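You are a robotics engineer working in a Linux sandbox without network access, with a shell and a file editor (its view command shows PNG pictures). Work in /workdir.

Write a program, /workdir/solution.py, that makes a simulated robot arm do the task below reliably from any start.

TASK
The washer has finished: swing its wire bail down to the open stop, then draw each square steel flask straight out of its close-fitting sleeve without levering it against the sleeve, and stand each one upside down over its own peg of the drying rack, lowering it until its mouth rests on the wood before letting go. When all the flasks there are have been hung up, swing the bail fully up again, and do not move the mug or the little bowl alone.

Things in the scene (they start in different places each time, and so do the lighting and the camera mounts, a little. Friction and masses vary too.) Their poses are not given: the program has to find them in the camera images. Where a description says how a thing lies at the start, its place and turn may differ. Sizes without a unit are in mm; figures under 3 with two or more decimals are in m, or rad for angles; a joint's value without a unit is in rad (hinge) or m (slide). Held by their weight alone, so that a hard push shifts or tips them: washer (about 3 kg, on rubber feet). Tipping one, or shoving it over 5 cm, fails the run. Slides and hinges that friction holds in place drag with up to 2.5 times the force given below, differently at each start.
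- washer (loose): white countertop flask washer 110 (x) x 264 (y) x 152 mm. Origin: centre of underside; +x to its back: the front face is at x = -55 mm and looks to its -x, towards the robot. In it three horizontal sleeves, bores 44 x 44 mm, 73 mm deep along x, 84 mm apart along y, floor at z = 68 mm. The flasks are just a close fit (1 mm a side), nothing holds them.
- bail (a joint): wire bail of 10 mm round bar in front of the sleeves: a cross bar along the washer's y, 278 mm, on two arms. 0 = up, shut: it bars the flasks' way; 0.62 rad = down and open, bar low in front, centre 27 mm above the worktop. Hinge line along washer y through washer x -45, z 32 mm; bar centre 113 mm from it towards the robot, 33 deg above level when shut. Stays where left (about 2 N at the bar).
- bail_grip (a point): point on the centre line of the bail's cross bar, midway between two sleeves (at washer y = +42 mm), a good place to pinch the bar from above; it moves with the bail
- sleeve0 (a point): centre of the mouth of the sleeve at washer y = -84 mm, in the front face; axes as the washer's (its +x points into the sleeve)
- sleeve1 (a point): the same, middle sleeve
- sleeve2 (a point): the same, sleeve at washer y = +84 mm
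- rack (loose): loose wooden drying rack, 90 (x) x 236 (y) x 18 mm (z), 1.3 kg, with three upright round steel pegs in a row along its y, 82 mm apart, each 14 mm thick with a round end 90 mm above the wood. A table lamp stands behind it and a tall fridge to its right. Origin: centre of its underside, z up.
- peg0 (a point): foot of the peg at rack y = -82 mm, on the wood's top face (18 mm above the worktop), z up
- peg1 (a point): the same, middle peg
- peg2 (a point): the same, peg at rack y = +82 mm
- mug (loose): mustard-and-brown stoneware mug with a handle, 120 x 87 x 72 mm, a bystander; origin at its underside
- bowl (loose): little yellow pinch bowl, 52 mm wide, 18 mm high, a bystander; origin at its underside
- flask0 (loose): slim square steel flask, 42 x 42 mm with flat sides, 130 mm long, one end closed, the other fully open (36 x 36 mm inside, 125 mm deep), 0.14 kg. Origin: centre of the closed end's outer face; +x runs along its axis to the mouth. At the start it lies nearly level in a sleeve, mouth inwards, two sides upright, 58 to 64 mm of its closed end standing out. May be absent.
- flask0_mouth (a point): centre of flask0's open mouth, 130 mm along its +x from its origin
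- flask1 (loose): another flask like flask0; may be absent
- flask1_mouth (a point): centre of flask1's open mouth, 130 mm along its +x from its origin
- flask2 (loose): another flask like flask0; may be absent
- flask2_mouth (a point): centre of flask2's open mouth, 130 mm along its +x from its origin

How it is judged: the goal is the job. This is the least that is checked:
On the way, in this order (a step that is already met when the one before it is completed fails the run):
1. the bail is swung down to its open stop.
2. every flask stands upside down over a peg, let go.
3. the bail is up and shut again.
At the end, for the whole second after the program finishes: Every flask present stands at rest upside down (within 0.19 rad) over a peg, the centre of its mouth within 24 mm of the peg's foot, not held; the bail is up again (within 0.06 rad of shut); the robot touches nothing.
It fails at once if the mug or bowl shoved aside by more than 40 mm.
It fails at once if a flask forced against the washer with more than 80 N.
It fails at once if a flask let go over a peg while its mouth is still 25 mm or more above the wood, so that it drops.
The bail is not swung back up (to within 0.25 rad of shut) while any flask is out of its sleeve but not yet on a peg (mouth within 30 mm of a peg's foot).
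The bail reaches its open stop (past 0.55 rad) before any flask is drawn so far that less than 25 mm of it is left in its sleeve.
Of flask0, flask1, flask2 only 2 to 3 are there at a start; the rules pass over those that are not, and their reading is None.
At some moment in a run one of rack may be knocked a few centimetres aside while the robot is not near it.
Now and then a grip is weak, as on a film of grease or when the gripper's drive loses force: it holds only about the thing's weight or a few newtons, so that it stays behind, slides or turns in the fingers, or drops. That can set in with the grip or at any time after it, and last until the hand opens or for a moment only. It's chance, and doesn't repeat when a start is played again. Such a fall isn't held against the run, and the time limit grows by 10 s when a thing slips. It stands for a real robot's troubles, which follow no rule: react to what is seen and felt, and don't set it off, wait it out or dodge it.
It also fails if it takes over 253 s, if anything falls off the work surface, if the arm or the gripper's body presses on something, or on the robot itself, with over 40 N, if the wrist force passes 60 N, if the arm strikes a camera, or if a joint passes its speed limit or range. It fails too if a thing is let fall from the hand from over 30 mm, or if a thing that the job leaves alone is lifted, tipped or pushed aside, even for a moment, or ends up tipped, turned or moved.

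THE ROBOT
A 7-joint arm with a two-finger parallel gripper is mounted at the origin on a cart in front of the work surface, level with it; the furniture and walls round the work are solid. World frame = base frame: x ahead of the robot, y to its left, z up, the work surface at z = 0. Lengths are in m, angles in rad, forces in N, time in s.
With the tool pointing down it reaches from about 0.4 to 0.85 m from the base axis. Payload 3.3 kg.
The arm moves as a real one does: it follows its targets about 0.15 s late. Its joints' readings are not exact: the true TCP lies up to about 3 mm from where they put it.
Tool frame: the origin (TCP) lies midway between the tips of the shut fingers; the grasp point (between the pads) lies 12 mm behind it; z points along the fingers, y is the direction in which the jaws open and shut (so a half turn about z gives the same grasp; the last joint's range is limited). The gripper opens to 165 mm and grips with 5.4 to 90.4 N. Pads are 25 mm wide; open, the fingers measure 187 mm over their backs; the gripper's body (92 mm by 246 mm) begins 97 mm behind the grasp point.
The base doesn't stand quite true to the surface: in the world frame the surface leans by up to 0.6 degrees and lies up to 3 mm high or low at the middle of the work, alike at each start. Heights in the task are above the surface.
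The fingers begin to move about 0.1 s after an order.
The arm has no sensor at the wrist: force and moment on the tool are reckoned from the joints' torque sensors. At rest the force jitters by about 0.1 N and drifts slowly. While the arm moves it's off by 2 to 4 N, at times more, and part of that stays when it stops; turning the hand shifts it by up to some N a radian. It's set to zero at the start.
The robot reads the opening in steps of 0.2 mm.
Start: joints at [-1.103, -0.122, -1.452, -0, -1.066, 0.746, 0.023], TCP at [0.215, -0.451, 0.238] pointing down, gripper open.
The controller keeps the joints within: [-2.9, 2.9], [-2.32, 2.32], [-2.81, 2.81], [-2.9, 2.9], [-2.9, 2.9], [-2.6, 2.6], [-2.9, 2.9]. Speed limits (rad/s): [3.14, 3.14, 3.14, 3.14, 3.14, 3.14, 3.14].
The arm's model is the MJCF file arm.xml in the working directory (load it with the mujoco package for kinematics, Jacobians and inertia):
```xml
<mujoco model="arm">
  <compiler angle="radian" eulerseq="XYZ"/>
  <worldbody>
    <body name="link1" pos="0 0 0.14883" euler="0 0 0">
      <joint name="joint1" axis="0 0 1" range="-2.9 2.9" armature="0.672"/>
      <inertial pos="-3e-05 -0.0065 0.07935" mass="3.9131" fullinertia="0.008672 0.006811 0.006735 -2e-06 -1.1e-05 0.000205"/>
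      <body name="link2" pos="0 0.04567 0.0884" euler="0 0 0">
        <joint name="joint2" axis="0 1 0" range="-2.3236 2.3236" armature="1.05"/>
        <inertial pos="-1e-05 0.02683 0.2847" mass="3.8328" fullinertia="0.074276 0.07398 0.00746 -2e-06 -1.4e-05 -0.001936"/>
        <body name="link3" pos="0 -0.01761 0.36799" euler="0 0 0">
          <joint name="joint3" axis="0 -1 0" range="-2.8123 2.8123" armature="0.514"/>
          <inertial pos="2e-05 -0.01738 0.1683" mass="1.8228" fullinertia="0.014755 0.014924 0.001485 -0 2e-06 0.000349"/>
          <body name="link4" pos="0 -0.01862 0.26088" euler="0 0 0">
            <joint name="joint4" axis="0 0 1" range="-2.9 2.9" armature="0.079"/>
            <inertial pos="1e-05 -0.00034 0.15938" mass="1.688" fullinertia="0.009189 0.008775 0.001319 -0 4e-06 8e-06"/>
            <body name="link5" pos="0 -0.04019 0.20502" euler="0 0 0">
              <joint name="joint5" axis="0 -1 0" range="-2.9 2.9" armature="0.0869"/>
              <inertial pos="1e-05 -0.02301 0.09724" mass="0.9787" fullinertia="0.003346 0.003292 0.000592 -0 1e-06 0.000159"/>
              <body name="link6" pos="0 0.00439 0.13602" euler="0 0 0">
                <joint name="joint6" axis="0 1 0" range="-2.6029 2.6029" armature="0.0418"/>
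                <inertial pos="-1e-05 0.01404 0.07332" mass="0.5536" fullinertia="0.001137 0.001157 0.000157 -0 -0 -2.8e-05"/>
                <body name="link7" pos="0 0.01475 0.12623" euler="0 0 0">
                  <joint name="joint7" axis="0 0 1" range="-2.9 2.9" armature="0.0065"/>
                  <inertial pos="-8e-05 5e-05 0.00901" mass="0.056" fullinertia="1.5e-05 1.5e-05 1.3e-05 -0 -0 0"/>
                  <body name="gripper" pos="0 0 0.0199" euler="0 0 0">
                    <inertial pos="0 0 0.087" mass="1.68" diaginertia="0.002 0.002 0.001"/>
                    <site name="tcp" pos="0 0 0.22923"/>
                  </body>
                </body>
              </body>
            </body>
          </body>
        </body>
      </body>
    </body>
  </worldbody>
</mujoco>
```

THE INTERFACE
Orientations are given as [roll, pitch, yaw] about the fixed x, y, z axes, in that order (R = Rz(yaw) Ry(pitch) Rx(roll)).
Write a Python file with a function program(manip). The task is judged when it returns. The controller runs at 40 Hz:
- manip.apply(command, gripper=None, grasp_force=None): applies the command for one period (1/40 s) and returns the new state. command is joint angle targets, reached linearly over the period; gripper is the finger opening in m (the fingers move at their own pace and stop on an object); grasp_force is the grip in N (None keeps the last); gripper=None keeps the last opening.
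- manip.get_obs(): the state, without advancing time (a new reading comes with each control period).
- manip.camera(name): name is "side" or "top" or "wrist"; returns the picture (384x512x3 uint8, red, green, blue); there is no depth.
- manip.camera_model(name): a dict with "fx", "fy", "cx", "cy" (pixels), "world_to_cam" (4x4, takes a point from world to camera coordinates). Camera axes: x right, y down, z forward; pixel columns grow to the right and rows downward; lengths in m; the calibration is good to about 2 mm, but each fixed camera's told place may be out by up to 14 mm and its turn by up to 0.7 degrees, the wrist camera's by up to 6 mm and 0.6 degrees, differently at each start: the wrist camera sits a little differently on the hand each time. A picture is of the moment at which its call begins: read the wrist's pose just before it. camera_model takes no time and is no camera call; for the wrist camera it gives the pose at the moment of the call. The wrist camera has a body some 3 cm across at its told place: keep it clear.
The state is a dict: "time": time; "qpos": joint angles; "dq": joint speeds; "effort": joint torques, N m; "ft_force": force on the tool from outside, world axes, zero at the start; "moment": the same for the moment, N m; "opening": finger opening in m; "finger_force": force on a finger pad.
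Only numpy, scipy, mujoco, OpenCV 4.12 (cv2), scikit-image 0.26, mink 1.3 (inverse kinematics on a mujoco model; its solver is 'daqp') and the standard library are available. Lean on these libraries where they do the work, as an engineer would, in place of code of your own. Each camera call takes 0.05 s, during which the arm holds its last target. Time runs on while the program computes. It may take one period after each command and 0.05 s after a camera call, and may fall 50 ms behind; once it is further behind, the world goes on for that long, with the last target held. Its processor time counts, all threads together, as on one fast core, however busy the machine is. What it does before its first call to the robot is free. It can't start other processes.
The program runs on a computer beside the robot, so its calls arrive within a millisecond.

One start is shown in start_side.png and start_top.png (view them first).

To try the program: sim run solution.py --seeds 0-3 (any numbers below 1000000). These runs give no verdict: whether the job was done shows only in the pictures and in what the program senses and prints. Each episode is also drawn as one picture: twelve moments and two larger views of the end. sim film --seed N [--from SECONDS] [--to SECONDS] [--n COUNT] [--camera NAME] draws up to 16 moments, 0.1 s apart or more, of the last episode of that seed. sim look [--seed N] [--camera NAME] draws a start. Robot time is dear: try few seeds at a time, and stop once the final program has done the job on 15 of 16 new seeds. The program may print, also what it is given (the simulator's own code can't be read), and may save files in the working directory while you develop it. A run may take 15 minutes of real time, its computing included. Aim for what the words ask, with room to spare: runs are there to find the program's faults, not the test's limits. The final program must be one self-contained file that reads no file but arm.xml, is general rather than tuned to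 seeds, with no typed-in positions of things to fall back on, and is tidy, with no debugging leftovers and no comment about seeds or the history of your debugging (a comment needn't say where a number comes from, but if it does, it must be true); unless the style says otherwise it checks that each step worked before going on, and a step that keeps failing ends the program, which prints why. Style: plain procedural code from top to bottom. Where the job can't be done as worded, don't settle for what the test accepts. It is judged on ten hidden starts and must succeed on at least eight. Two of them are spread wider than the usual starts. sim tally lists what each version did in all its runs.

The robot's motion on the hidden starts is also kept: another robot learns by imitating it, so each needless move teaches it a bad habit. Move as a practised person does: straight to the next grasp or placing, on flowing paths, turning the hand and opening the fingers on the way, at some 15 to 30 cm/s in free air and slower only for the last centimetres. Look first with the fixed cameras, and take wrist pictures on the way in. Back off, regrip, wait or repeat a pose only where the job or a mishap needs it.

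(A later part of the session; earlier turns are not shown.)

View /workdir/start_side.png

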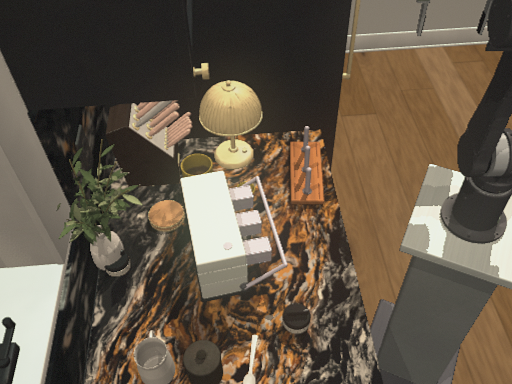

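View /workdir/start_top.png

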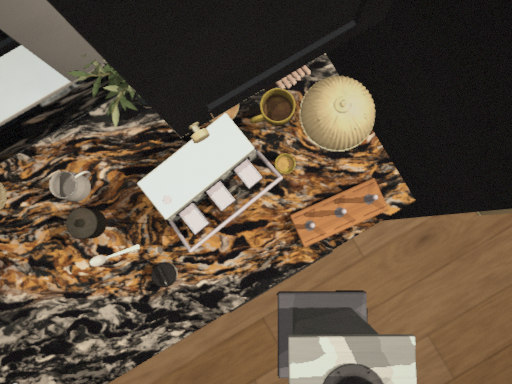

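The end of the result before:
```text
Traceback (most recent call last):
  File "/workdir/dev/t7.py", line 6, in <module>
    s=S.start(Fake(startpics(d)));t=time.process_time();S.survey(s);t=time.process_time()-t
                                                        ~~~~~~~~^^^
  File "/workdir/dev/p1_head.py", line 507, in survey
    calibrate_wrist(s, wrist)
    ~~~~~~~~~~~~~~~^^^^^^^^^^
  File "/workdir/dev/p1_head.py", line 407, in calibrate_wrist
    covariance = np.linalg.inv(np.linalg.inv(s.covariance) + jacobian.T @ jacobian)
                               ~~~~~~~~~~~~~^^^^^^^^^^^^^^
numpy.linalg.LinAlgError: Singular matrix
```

```bash
cd /workdir; wc -l dev/p1_head.py; sed -i 's/covariance=np.zeros((30, 30)))/covariance=1e-10 * np.eye(30))/' dev/p1_head.py; python dev/t7.py
```

```text
519 dev/p1_head.py
0.61 0.27 [(1, 1.0, 22), (0, 0.42, 19), (1, 1.0, 28), (0, 0.09, 23)] [0, 2] [0.99 0.82 0.   0.   0.99 0.82] [0.6564 0.0692 0.2544 0.0832] 0.0
0.60 0.31 [(1, 0.95, 22), (1, 0.82, 22), (1, 0.95, 20), (1, 0.59, 34)] [0, 1, 2] [1. 1. 1. 1. 1. 1.] [0.682  0.0527 0.1662 0.088 ] 0.02
0.57 0.29 [(1, 0.95, 22), (1, 0.82, 22), (1, 0.96, 28), (1, 0.97, 34)] [0, 1, 2] [1.   0.98 1.   0.98 1.   0.98] [0.6828 0.045  0.1682 0.0882] 0.02
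0.50 0.29 [(1, 1.0, 22), (0, 0.42, 19), (1, 1.0, 28), (0, 0.11, 19)] [0, 1] [1. 1. 1. 1. 0. 0.] [0.7045 0.052  0.116  0.0925] 0.02
0.55 0.28 [(1, 1.0, 22), (1, 0.77, 22), (1, 0.9, 20), (1, 0.62, 34)] [0, 2] [1.   0.95 0.   0.08 1.   0.97] [0.6787 0.051  0.1664 0.0887] 0.0
0.52 0.29 [(1, 1.0, 22), (1, 0.68, 22), (1, 1.0, 28), (1, 0.75, 28)] [0, 1, 2] [1. 1. 1. 1. 1. 1.] [0.6323 0.0768 0.3535 0.0748] 0.0
0.56 0.32 [(1, 1.0, 22), (1, 0.68, 22), (1, 0.93, 28), (1, 0.88, 34)] [0, 1, 2] [1. 1. 1. 1. 1. 1.] [0.6783 0.0586 0.1723 0.0903] 0.0
0.57 0.27 [(1, 1.0, 22), (1, 0.77, 22), (1, 0.86, 28), (1, 0.74, 34)] [0, 1, 2] [1. 1. 1. 1. 1. 1.] [0.683  0.0575 0.1631 0.0895] 0.0
0.56 0.31 [(1, 1.0, 22), (1, 0.5, 22), (1, 0.93, 28), (1, 0.68, 34)] [0, 1] [1.   1.   1.   1.   0.01 0.13] [0.644  0.06   0.3022 0.0795] 0.0
0.55 0.28 [(1, 1.0, 22), (1, 0.91, 22), (1, 1.0, 28), (1, 0.79, 34)] [0, 1, 2] [1. 1. 1. 1. 1. 1.] [0.7052 0.0513 0.1151 0.0929] 0.0
0.57 0.27 [(1, 1.0, 22), (1, 0.73, 22), (1, 0.93, 28), (1, 0.87, 23)] [0, 1] [1.   0.85 1.   0.86 0.09 0.03] [0.6558 0.0735 0.2679 0.0807] 0.02
0.55 0.29 [(1, 1.0, 22), (1, 0.77, 22), (1, 1.0, 28), (1, 0.82, 34)] [0, 1, 2] [1.   0.89 1.   0.92 1.   0.95] [0.679  0.0507 0.1687 0.0881] 0.02
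0.64 0.28 [(1, 1.0, 22), (0, 0.42, 19), (1, 0.95, 20), (0, 0.24, 29)] [0, 2] [1.   1.   0.12 0.   1.   1.  ] [0.6901 0.057  0.1193 0.0923] 0.02
0.52 0.27 [(1, 0.91, 22), (1, 0.68, 22), (1, 1.0, 20), (1, 0.91, 34)] [0, 1] [1.   1.   1.   1.   0.16 0.05] [0.6879 0.0531 0.1675 0.0901] 0.02
0.53 0.30 [(1, 1.0, 22), (1, 0.95, 22), (1, 0.95, 20), (1, 0.73, 26)] [0, 1, 2] [1.   0.95 1.   0.96 1.   0.96] [0.577  0.1195 0.6033 0.0564] 0.0
0.50 0.30 [(1, 1.0, 22), (1, 0.59, 22), (1, 0.89, 28), (1, 0.62, 34)] [0, 2] [1.   1.   0.21 0.13 1.   1.  ] [0.6924 0.0541 0.1168 0.0942] 0.0
```

View /workdir/dev/w.png

View /workdir/dev/w2.png

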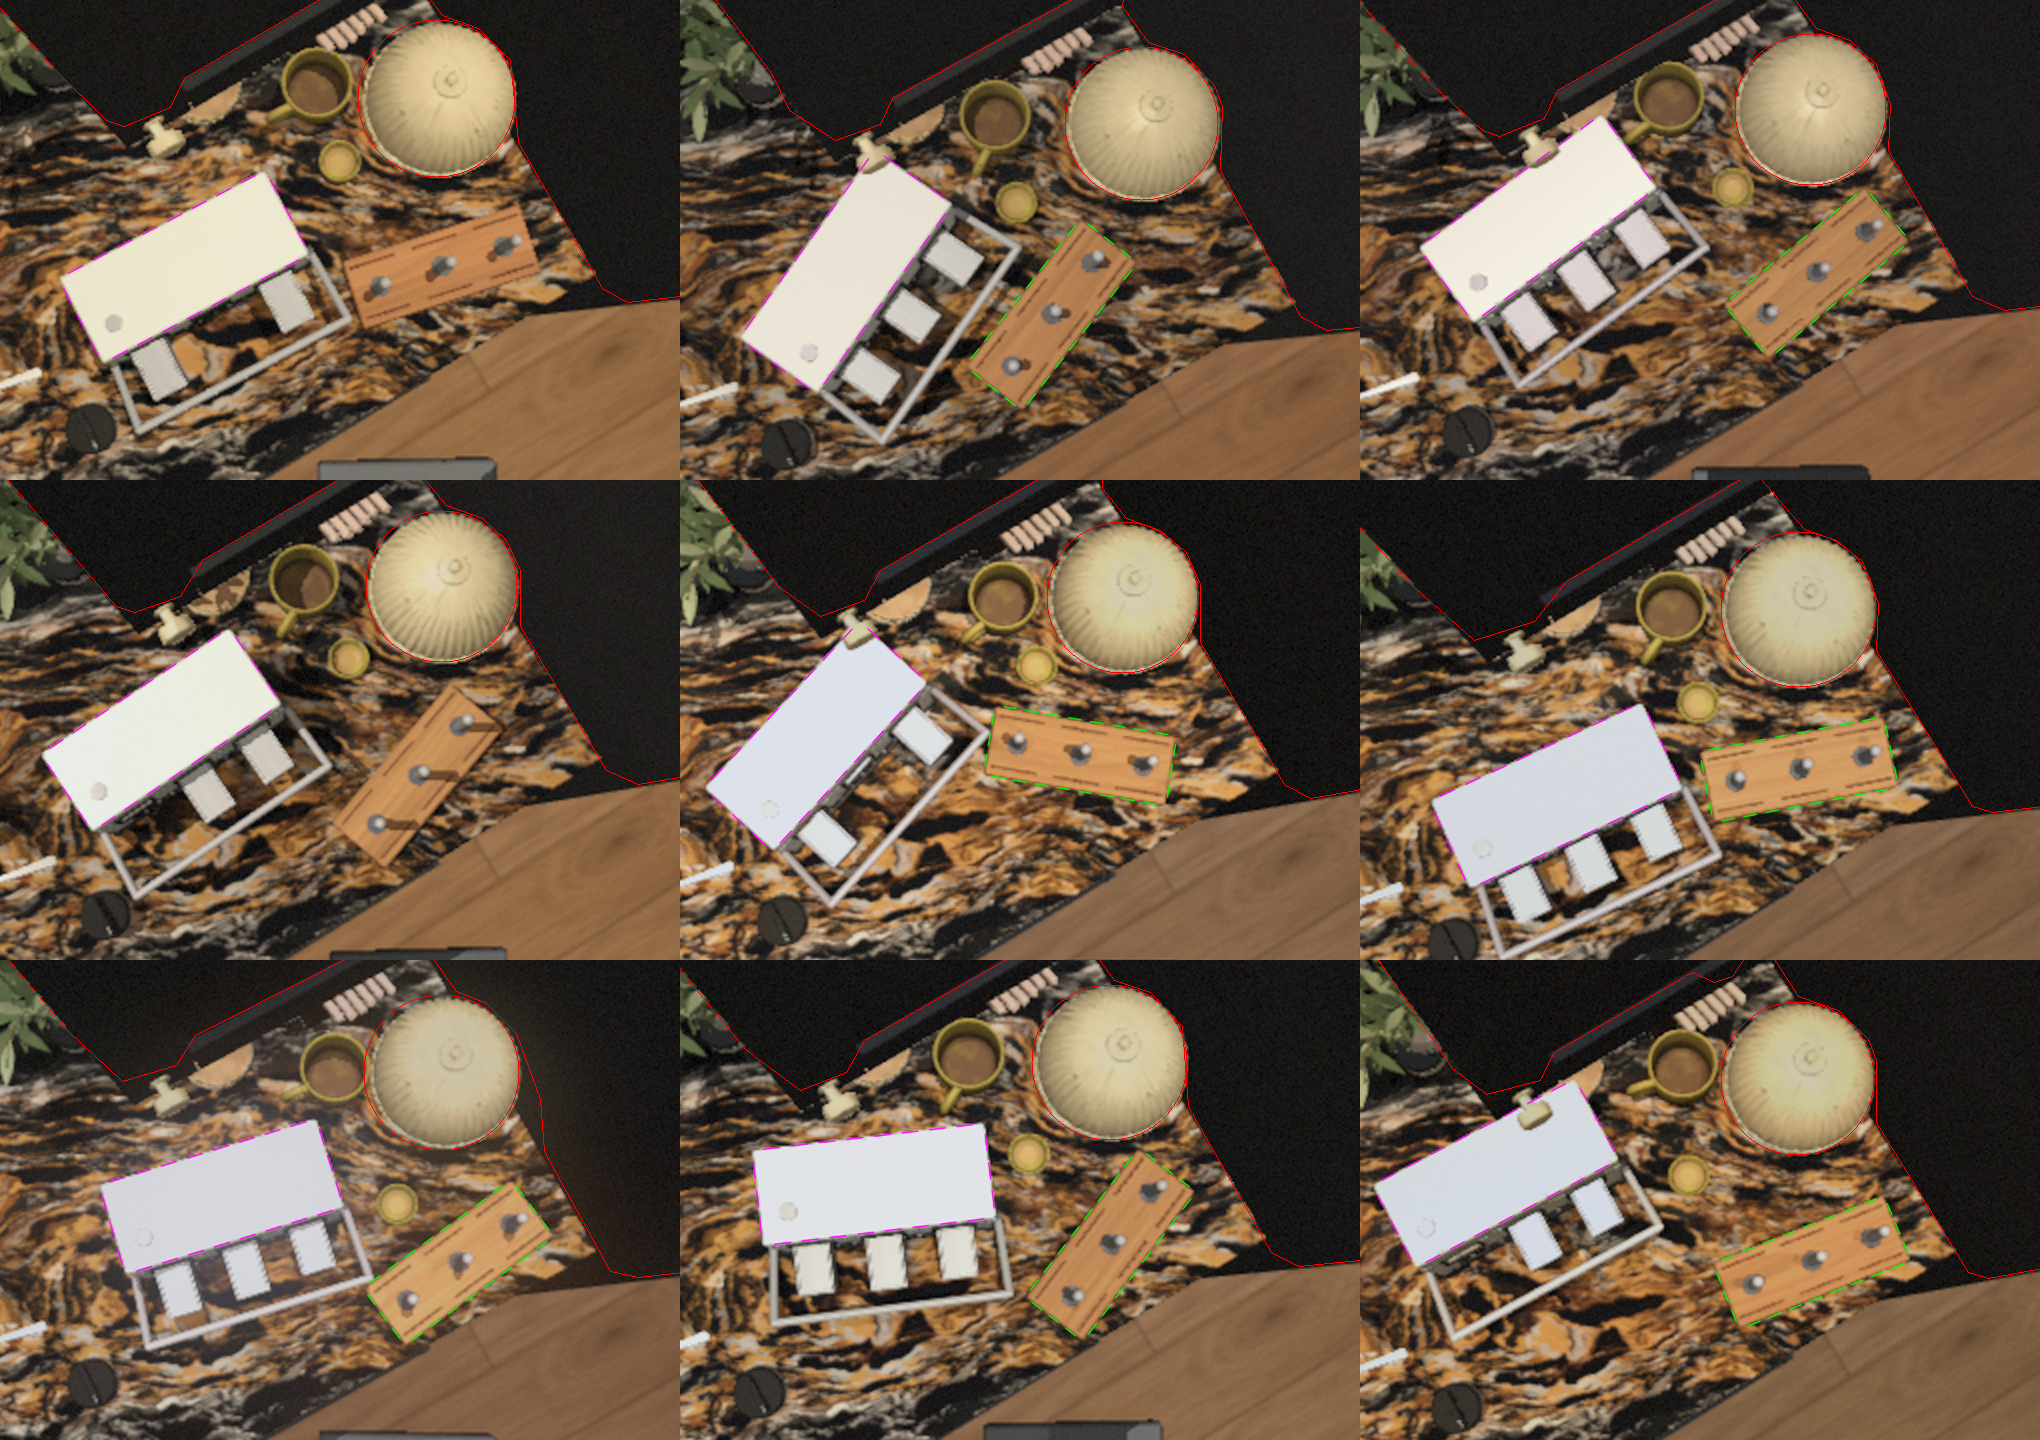

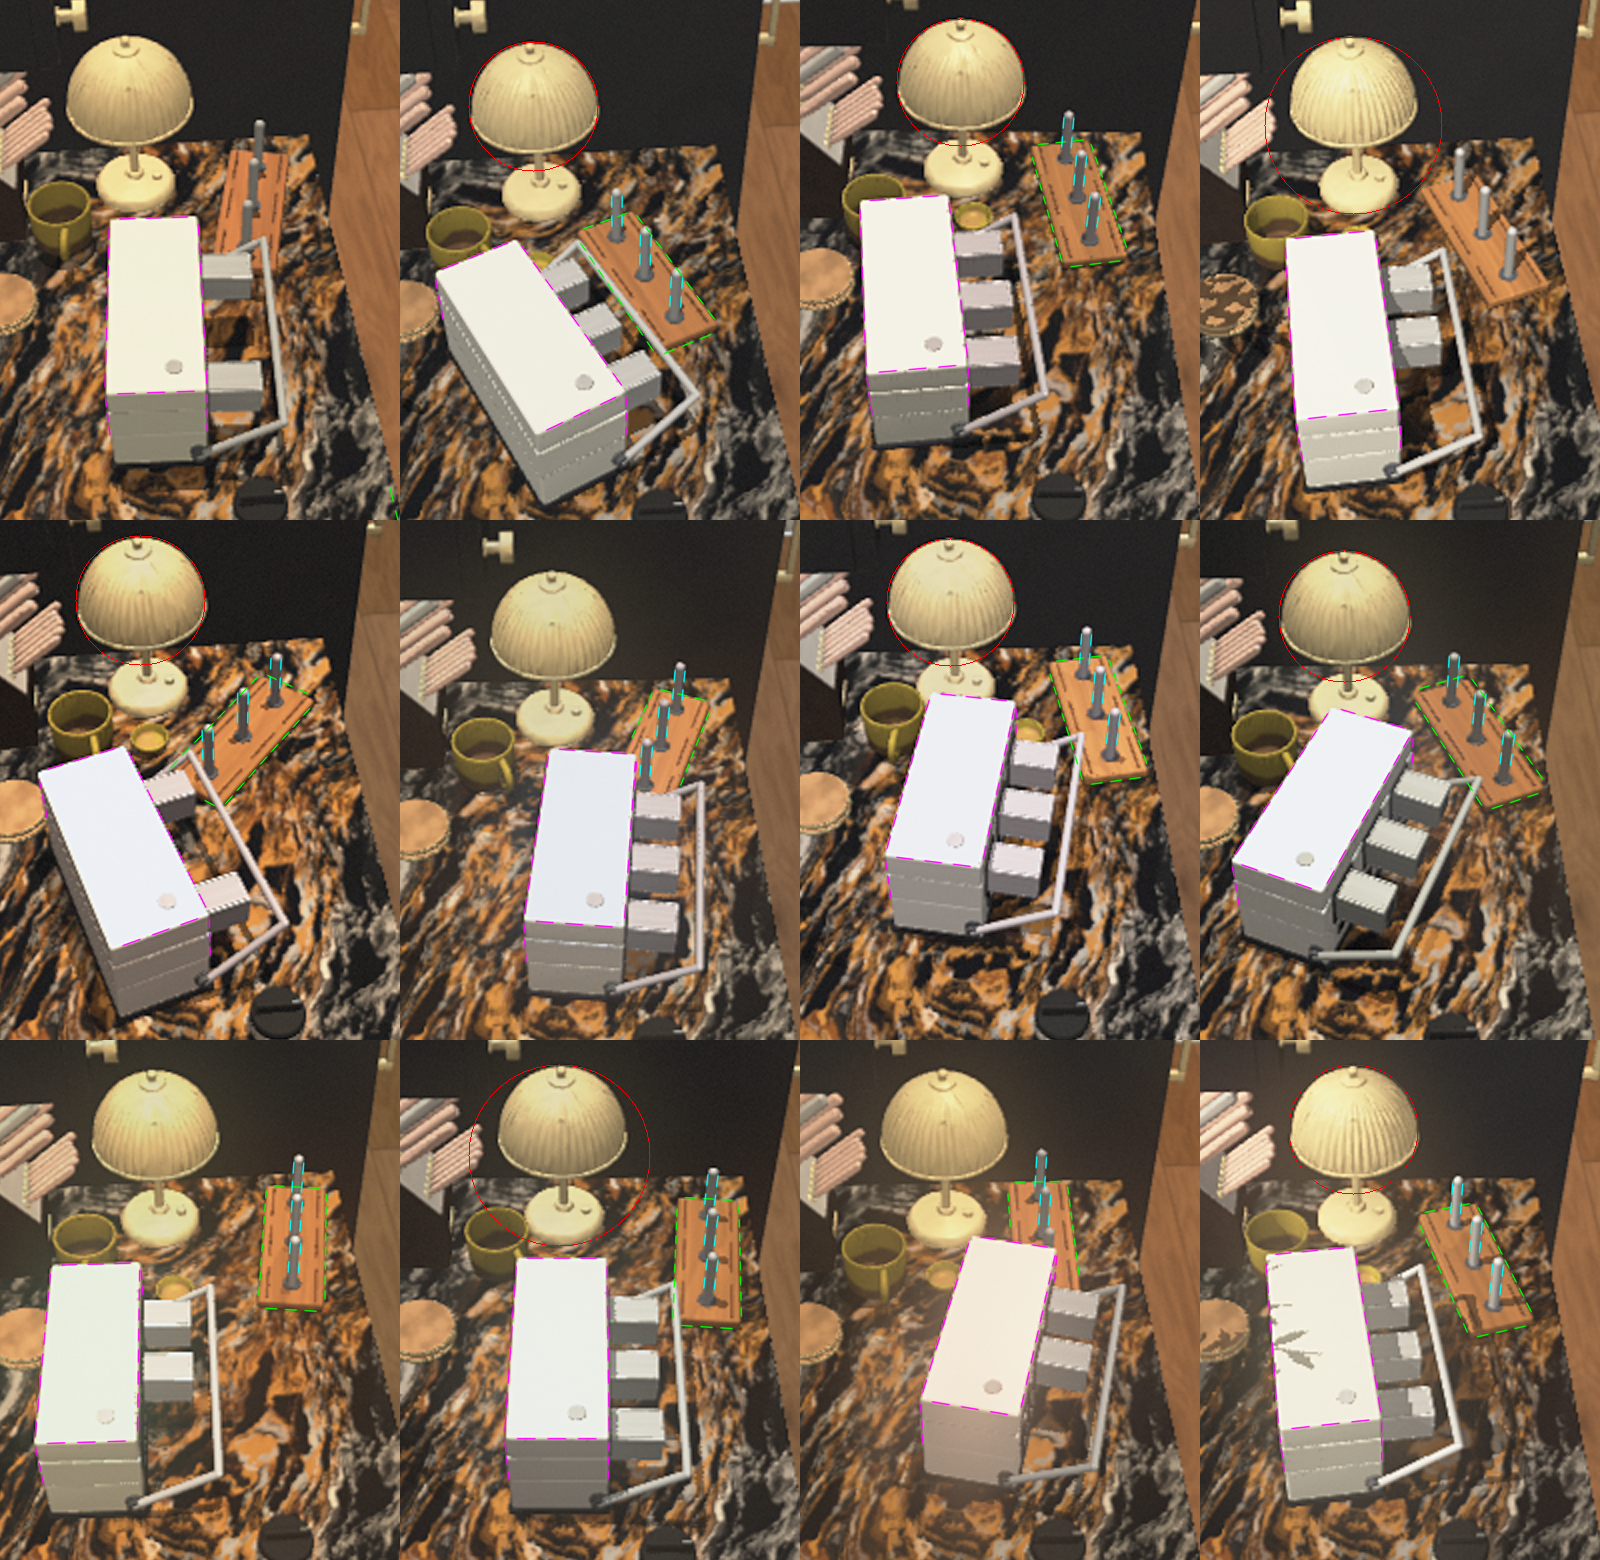

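```bash
cd /workdir; cat > dev/ed.py <<'E'
import re
def setfn(path,name,src):
    t=open(path).read()
    m=re.search(r'^def '+name+r'\(.*?(?=^\n\n(?:def |# ---)|\Z)',t,re.S|re.M);assert m,name
    t=t[:m.start()]+(src.strip('\n')+'\n' if src else '')+t[m.end()+(0 if src else 2):];open(path,'w').write(t)
def rep(path,a,b,n=1):
    t=open(path).read();assert t.count(a)>=1,a;assert n==0 or t.count(a)==n,(t.count(a),a);open(path,'w').write(t.replace(a,b))
E
cat > /tmp/e1.py <<'E'
import sys;sys.path.insert(0,'/workdir/dev');from ed import *
f='/workdir/dev/p1_head.py'
setfn(f,'find_top_face','''
def find_top_face(s, view, mask, box, pegs=()):
    """Pose of the box, within reach, whose top face fits a mask of the top picture best, steel at its pegs."""
    cell, count, best = 0.005, 200, (0.25, None)
    inner = np.rint((box[1, :2] - box[0, :2]) / cell / 2).astype(int) * 2 - 1
    outer = inner + 6
    grid = np.dstack(np.meshgrid(*[cell * (np.arange(count, dtype=np.float32) - count / 2)] * 2))
    square = np.array([[0, 0], [0, count - 1], [count - 1, 0], [count - 1, count - 1]])
    layers = cv2.merge([np.float32(mask), view.channels[STEEL]])
    for yaw in np.radians(np.arange(0, 180, 5)):
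        plane = frame(np.r_[camera_pose(s, view)[:2, 3], box[1, 2]], (0, 0, yaw))
        corners = project(s, view, moved(plane, np.c_[cell * (square - count / 2), np.zeros(4)]))
        warp = cv2.getPerspectiveTransform(np.float32(corners), np.float32(square))
        face, steel = cv2.split(cv2.warpPerspective(layers, warp, (count, count)))
        filled, around = (cv2.boxFilter(face, -1, tuple(size), normalize=False) for size in (inner, outer))
        score = filled / inner.prod() - (around - filled) / (outer.prod() - inner.prod())
        for y in pegs:
            score += 0.2 * np.roll(cv2.blur(steel, (5, 5)), -round(y / cell), axis=0)
        base = np.linalg.inv(plane)[:2, 3]
        distance = np.hypot(grid[..., 0] - base[0], grid[..., 1] - base[1])
        _, fit, _, (column, row) = cv2.minMaxLoc(score, np.uint8((distance > REACH[0]) & (distance < REACH[1])))
        if fit > best[0]:
            x, y, _ = moved(plane, np.r_[grid[row, column], 0])
            best = fit, frame((x, y, 0), (0, 0, yaw if x * np.cos(yaw) + y * np.sin(yaw) > 0 else yaw - np.pi))
    return best[1]
''')
setfn(f,'lamp_circle','''
def find_lamp(s, top, side):
    """The cream lampshade as a ball (x, y, z, radius): its disc from above, its dome from the side."""
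    hue, saturation, value = cv2.split(cv2.cvtColor(cv2.blur(top.image, (3, 3)), cv2.COLOR_RGB2HSV))
    cream = np.uint8((hue > 33) & (hue < 65) & (saturation > 0.13) & (saturation < 0.55) & (value > 0.35))
    corners = np.stack(np.meshgrid(*WASHER_BOX.T), axis=-1).reshape(-1, 3)
    cv2.fillConvexPoly(cream, cv2.convexHull(np.int32(project(s, top, moved(s.pose["washer"], corners)))), 0)
    shade = largest_blob(cv2.medianBlur(cream, 5), 17)
    if shade is None:
        return None
    middle, width = cv2.minEnclosingCircle(shade)
    eye, line = rays(s, top, middle)
    centres = eye + line * (np.arange(0.05, 0.4, 0.003)[:, None] - eye[2]) / line[0, 2]
    radii = width / top.focal[0] * moved(np.linalg.inv(s.pose["top"]), centres)[:, 2]
    widths = radii * side.focal[0] / moved(np.linalg.inv(s.pose["side"]), centres)[:, 2]
    dome = np.c_[np.cos(np.linspace(0, np.pi, 30)), -np.sin(np.linspace(0, np.pi, 30))]
    inside, outside = (sample(side.hsv[2], project(s, side, centres)[:, None] + k * widths[:, None, None] * dome)
                       for k in (0.88, 1.06))
    best = (inside - outside).mean(axis=1).argmax()
    return np.r_[centres[best], radii[best]]
''')
setfn(f,'map_surroundings','''
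def map_surroundings(s, top, side):
    """Put the lampshade and the tall black furniture (as walls along its outline) into the scene model."""
    dark, walls = largest_blob(cv2.blur(top.hsv[2], (3, 3)) < 0.19, 25), []
    if dark is not None:
        eye, lines = rays(s, top, cv2.approxPolyDP(dark, 2, True)[:, 0])
        foot = eye - lines * eye[2] / lines[:, 2:]
        walls = list(zip(foot, np.roll(foot, 1, axis=0)))
    build_scene(s, find_lamp(s, top, side), walls)
    s.debug = find_lamp(s, top, side), walls
''')
setfn(f,'bail_outline','''
def bail_outline(eye, angles):
    """The bail at each of these angles, in the washer's frame, the same number of pieces for each."""
    middle = frame(HINGE, (0, BAIL_RISE - np.mean(angles), 0))
    eye = moved(np.linalg.inv(middle), eye)
    rows = rod_outline((-BAIL_ARM, -0.13, 0), (-BAIL_ARM, 0.13, 0), BAIL_RADIUS, eye, STEEL)
    for y in (-BAIL_HALF, BAIL_HALF):
        rows += rod_outline((-0.105, y, 0), (-0.025, y, 0), BAIL_RADIUS, eye, STEEL)
    return np.vstack([moved_outline(frame(HINGE, (0, BAIL_RISE - angle, 0)), np.array(rows)) for angle in angles])
''')
rep(f,'def rod_outline','''def moved_outline(pose, rows):
    return np.c_[moved(pose, rows[:, :3]), moved(pose, rows[:, 3:6]), rows[:, 6:9] @ pose[:3, :3].T, rows[:, 9]]


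def rod_outline''')
rep(f,'normals=normals, channel=rows[:, 9])','normals=normals, channel=rows[:, 9],\n                           keep=keep)')
setfn(f,'bail_angle','''
def bail_angle(s, views):
    """The angle at which the bail's outline lies best on edges of the pictures."""
    angles = np.arange(-0.04, BAIL_OPEN + 0.05, 0.015)
    fits = np.zeros(len(angles))
    for view in views:
        edges = visible_edges(s, view, s.pose["washer"], lambda eye: bail_outline(eye, angles), None)
        strength = np.zeros(len(edges.keep))
        strength[edges.keep] = edge_strength(view, edges, np.arange(-1.0, 2)).mean(axis=1)
        fits += strength.reshape(len(angles), -1).sum(axis=1)
    s.fits=np.array(fits)
    return angles[np.argmax(fits)]
''')
rep(f,'''    for name, mask, box in (("washer", (saturation < 0.24) & (value > 0.55), WASHER_BOX),
                            ("rack", top.channels[WOOD] * (value > 0.5), RACK_BOX)):
        s.pose[name] = find_top_face(s, top, np.float32(mask), box)
''','''    s.pose["washer"] = find_top_face(s, top, (saturation < 0.24) & (value > 0.55), WASHER_BOX)
    s.pose["rack"] = find_top_face(s, top, top.channels[WOOD] * (value > 0.5), RACK_BOX, PEG_Y)
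    for name in ("washer", "rack"):
''')
rep(f,'top, side, [lamp_circle(s, view) for view in (top, side)], largest_blob(cv2.blur(value, (3, 3)) < 0.19, 31)','top, side')
rep(f,'def start(manip):\n','def start(manip):\n    cv2.setNumThreads(1)\n')
E
python /tmp/e1.py; sed -i '/s.first\[2\]/d' dev/t7.py; python dev/t7.py; cat > dev/t8.py <<'E'
from common import *
from viz import *
import p1_head as S,time
log,pics=pickle.load(open('dev/data/explore.pkl','rb'))
st=[[p for p in pics if p['name']=='start' and p['cam']==c][0] for c in ('top','side','wrist')]
ws=[p for p in pics if p['cam']=='wrist'][2:]
s=S.start(Fake(st+ws));S.survey(s);ims=[]
f=lambda b:np.r_[s.pose[b][:3,3]*1000,np.degrees(cv2.Rodrigues(s.pose[b][:3,:3])[0].ravel())].round(1)
print(f('washer'),f('rack'))
for p in ws:
    t=time.process_time();v=S.take_picture(s,'wrist');o=[]
    for b in ('washer','rack'):
        S.loosen(s,b,[.0005]*3+[.001]*3);s.support=(0,0);ok=S.refine(s,v,b);o.append((int(ok),round(float(s.support[0]),2),s.support[1]))
    print(p['name'].ljust(12),'%.3f'%(time.process_time()-t),o,f('washer'),f('rack'),f('wrist')[:3]);ims.append(draw(S,s,v)[:600])
S.map_surroundings(s,*s.first);print(s.debug[0])
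sheet([ims[i] for i in (1,4,10,13,15,19)],'dev/w.png',2)
E
python dev/t8.py
```

View /workdir/dev/w.png

```text
0.60 0.04 [(1, 1.0, 22), (1, 0.68, 22), (1, 1.0, 28), (1, 0.68, 34)] [0, 2] [1.   0.82 0.   0.   0.99 0.82] [0.6748 0.0571 0.17   0.0898] -0.01
0.55 0.04 [(1, 0.95, 22), (1, 0.82, 22), (1, 0.95, 20), (1, 0.59, 34)] [0, 1, 2] [1. 1. 1. 1. 1. 1.] [0.6805 0.0537 0.173  0.0876] 0.03
0.52 0.04 [(1, 0.95, 22), (1, 0.82, 22), (1, 0.96, 28), (1, 0.97, 34)] [0, 1, 2] [1.   0.98 1.   0.98 1.   0.98] [0.6812 0.047  0.176  0.088 ] 0.02
0.49 0.04 [(1, 1.0, 22), (1, 0.77, 22), (1, 1.0, 28), (1, 0.74, 34)] [0, 1] [1. 1. 1. 1. 0. 0.] [0.6944 0.0558 0.161  0.0894] 0.02
0.51 0.04 [(1, 1.0, 22), (1, 0.77, 22), (1, 0.9, 20), (1, 0.62, 34)] [0, 2] [1.   0.95 0.   0.08 1.   0.97] [0.6779 0.0518 0.17   0.0894] 0.0
0.57 0.04 [(1, 1.0, 22), (1, 0.73, 22), (1, 1.0, 28), (1, 0.75, 28)] [0, 1, 2] [1. 1. 1. 1. 1. 1.] [0.6717 0.0511 0.17   0.0882] -0.01
0.55 0.04 [(1, 1.0, 22), (1, 0.68, 22), (1, 0.93, 28), (1, 0.88, 34)] [0, 1, 2] [1. 1. 1. 1. 1. 1.] [0.6775 0.0592 0.176  0.0902] -0.01
0.49 0.04 [(1, 1.0, 22), (1, 0.77, 22), (1, 0.86, 28), (1, 0.74, 34)] [0, 1, 2] [1. 1. 1. 1. 1. 1.] [0.6822 0.0577 0.167  0.0892] 0.0
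0.53 0.04 [(1, 1.0, 22), (1, 0.45, 22), (1, 0.93, 28), (1, 0.68, 34)] [0, 1] [1.   1.   1.   1.   0.   0.13] [0.6768 0.0412 0.173  0.0898] 0.0
0.60 0.04 [(1, 1.0, 22), (1, 0.91, 22), (1, 1.0, 28), (1, 0.79, 34)] [0, 1, 2] [1. 1. 1. 1. 1. 1.] [0.6901 0.0593 0.176  0.0885] 0.0
0.51 0.04 [(1, 1.0, 22), (1, 0.73, 22), (1, 0.93, 28), (1, 0.87, 23)] [0, 1] [1.   0.85 1.   0.86 0.09 0.03] [0.6773 0.0628 0.173  0.0876] 0.0
0.52 0.04 [(1, 1.0, 22), (1, 0.77, 22), (1, 1.0, 28), (1, 0.82, 34)] [0, 1, 2] [1.   0.89 1.   0.92 1.   0.95] [0.6816 0.0506 0.161  0.0905] 0.0
0.51 0.04 [(1, 1.0, 22), (1, 0.5, 22), (1, 0.95, 20), (1, 0.74, 34)] [0, 2] [1.   1.   0.11 0.   1.   1.  ] [0.6788 0.0608 0.173  0.0886] 0.03
0.51 0.04 [(1, 0.91, 22), (1, 0.68, 22), (1, 1.0, 20), (1, 0.91, 34)] [0, 1] [1.   1.   1.   1.   0.16 0.05] [0.6867 0.0546 0.17   0.0907] 0.02
0.50 0.03 [(1, 1.0, 22), (1, 0.95, 22), (1, 0.95, 20), (1, 0.73, 26)] [0, 1, 2] [1.   0.95 1.   0.96 1.   0.96] [0.685  0.0611 0.17   0.0885] 0.0
0.43 0.04 [(1, 1.0, 22), (1, 0.64, 22), (1, 0.89, 28), (1, 0.59, 34)] [0, 2] [1.   1.   0.21 0.13 1.   1.  ] [0.6812 0.0596 0.167  0.0906] -0.01
[515.9 388.3  -1.1  -0.   -0.   55.1] [473.7 147.1   1.1   0.    0.   51.9]
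via_mv       0.037 [(0, 0.0, 0), (1, 0.88, 24)] [512.7 390.5  -1.3  -0.   -0.   55.1] [470.4 149.5   0.5  -0.    0.1  52.1] [ -68.    14.4 -196.9]
via          0.044 [(0, 0.0, 0), (1, 0.79, 34)] [512.2 388.2  -1.   -0.   -0.   55.2] [469.8 146.7   1.6  -0.1   0.   52.3] [ -68.    14.6 -196.7]
bail_far_mv  0.044 [(0, 0.0, 0), (1, 0.93, 27)] [514.5 385.5  -1.1  -0.   -0.   55.2] [472.6 143.1   1.3  -0.2  -0.1  52.4] [ -67.8   14.9 -196.8]
bail_far_mv  0.038 [(1, 0.91, 23), (0, 0.0, 0)] [513.3 384.7  -0.8  -0.1  -0.3  55.4] [472.1 142.8   1.7  -0.2  -0.1  52.4] [ -67.9   14.8 -196.7]
bail_far     0.042 [(1, 1.0, 14), (0, 0.0, 0)] [513.1 384.3  -1.2  -0.2  -0.4  55.4] [471.9 142.7   1.8  -0.2  -0.1  52.4] [ -67.9   14.8 -196.6]
bail_mv      0.038 [(1, 1.0, 14), (0, 0.0, 0)] [513.1 384.2  -1.3  -0.2  -0.4  55.4] [471.9 142.7   1.8  -0.2  -0.1  52.4] [ -67.9   14.8 -196.6]
bail_mv      0.042 [(1, 1.0, 14), (0, 0.0, 0)] [513.1 384.2  -1.3  -0.2  -0.4  55.5] [471.9 142.7   1.8  -0.2  -0.1  52.4] [ -67.9   14.8 -196.6]
bail         0.053 [(1, 1.0, 13), (0, 0.0, 0)] [513.1 384.   -1.3  -0.2  -0.4  55.5] [471.8 142.7   1.8  -0.2  -0.1  52.4] [ -67.9   14.8 -196.6]
flask_far_mv 0.041 [(1, 1.0, 23), (0, 0.0, 0)] [513.1 383.6  -0.8  -0.2  -0.5  55.4] [471.7 142.5   1.9  -0.2  -0.   52.4] [ -68.    14.8 -196.6]
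flask_far_mv 0.043 [(1, 0.95, 37), (0, 0.0, 0)] [513.5 383.7  -1.1  -0.2  -0.6  55.4] [471.6 142.5   1.9  -0.1  -0.   52.4] [ -68.    14.8 -196.6]
flask_far    0.058 [(1, 0.92, 36), (1, 1.0, 7)] [513.9 383.6  -1.6  -0.3  -0.6  55.3] [471.6 142.3   1.7  -0.1  -0.1  52.4] [ -68.1   14.8 -196.6]
flask_mv     0.057 [(1, 0.92, 36), (1, 0.89, 9)] [514.1 383.6  -1.7  -0.3  -0.7  55.3] [471.5 142.1   1.4  -0.   -0.1  52.4] [ -68.2   14.8 -196.6]
flask_mv     0.070 [(1, 0.92, 36), (1, 0.88, 8)] [514.1 383.7  -1.8  -0.3  -0.7  55.3] [471.3 141.9   1.3  -0.   -0.1  52.4] [ -68.2   14.8 -196.6]
flask        0.067 [(1, 0.88, 33), (1, 0.88, 8)] [514.2 383.7  -1.9  -0.3  -0.7  55.3] [471.2 141.8   1.2  -0.   -0.1  52.4] [ -68.2   14.8 -196.6]
out_mv       0.068 [(1, 0.92, 36), (1, 0.78, 9)] [514.3 383.7  -1.9  -0.4  -0.7  55.2] [471.3 141.8   1.    0.   -0.2  52.4] [ -68.2   14.8 -196.6]
out_mv       0.067 [(1, 0.91, 34), (1, 0.9, 10)] [514.5 383.7  -2.   -0.4  -0.7  55.2] [471.7 141.8   0.9   0.   -0.2  52.4] [ -68.3   14.8 -196.6]
out          0.067 [(1, 0.91, 33), (1, 1.0, 10)] [514.7 383.7  -2.   -0.4  -0.8  55.2] [472.1 141.7   0.7   0.1  -0.2  52.4] [ -68.3   14.8 -196.6]
hang_mv      0.031 [(0, 0.0, 0), (1, 0.85, 13)] [514.7 383.6  -2.   -0.4  -0.8  55.2] [471.7 141.7   0.8   0.1  -0.2  52.4] [ -68.3   14.8 -196.6]
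hang_mv      0.042 [(0, 0.0, 0), (1, 0.95, 21)] [514.7 383.6  -2.   -0.4  -0.8  55.2] [471.7 141.6   0.9   0.   -0.2  52.4] [ -68.3   14.8 -196.7]
hang         0.046 [(0, 0.0, 0), (1, 0.89, 9)] [514.7 383.6  -2.   -0.4  -0.7  55.2] [471.7 141.6   0.8   0.   -0.2  52.4] [ -68.3   14.8 -196.6]
hang2_mv     0.041 [(0, 0.0, 0), (1, 0.9, 10)] [514.7 383.6  -2.   -0.4  -0.8  55.2] [471.7 141.5   0.8   0.   -0.1  52.4] [ -68.3   14.8 -196.6]
hang2_mv     0.047 [(0, 0.0, 0), (1, 1.0, 10)] [514.7 383.6  -2.   -0.4  -0.8  55.2] [471.7 141.5   0.9   0.   -0.1  52.4] [ -68.3   14.8 -196.6]
hang2        0.041 [(0, 0.0, 0), (1, 1.0, 11)] [514.7 383.6  -2.   -0.4  -0.7  55.2] [471.8 141.4   1.   -0.   -0.1  52.4] [ -68.3   14.8 -196.6]
[0.6808 0.0491 0.164  0.0881]
```

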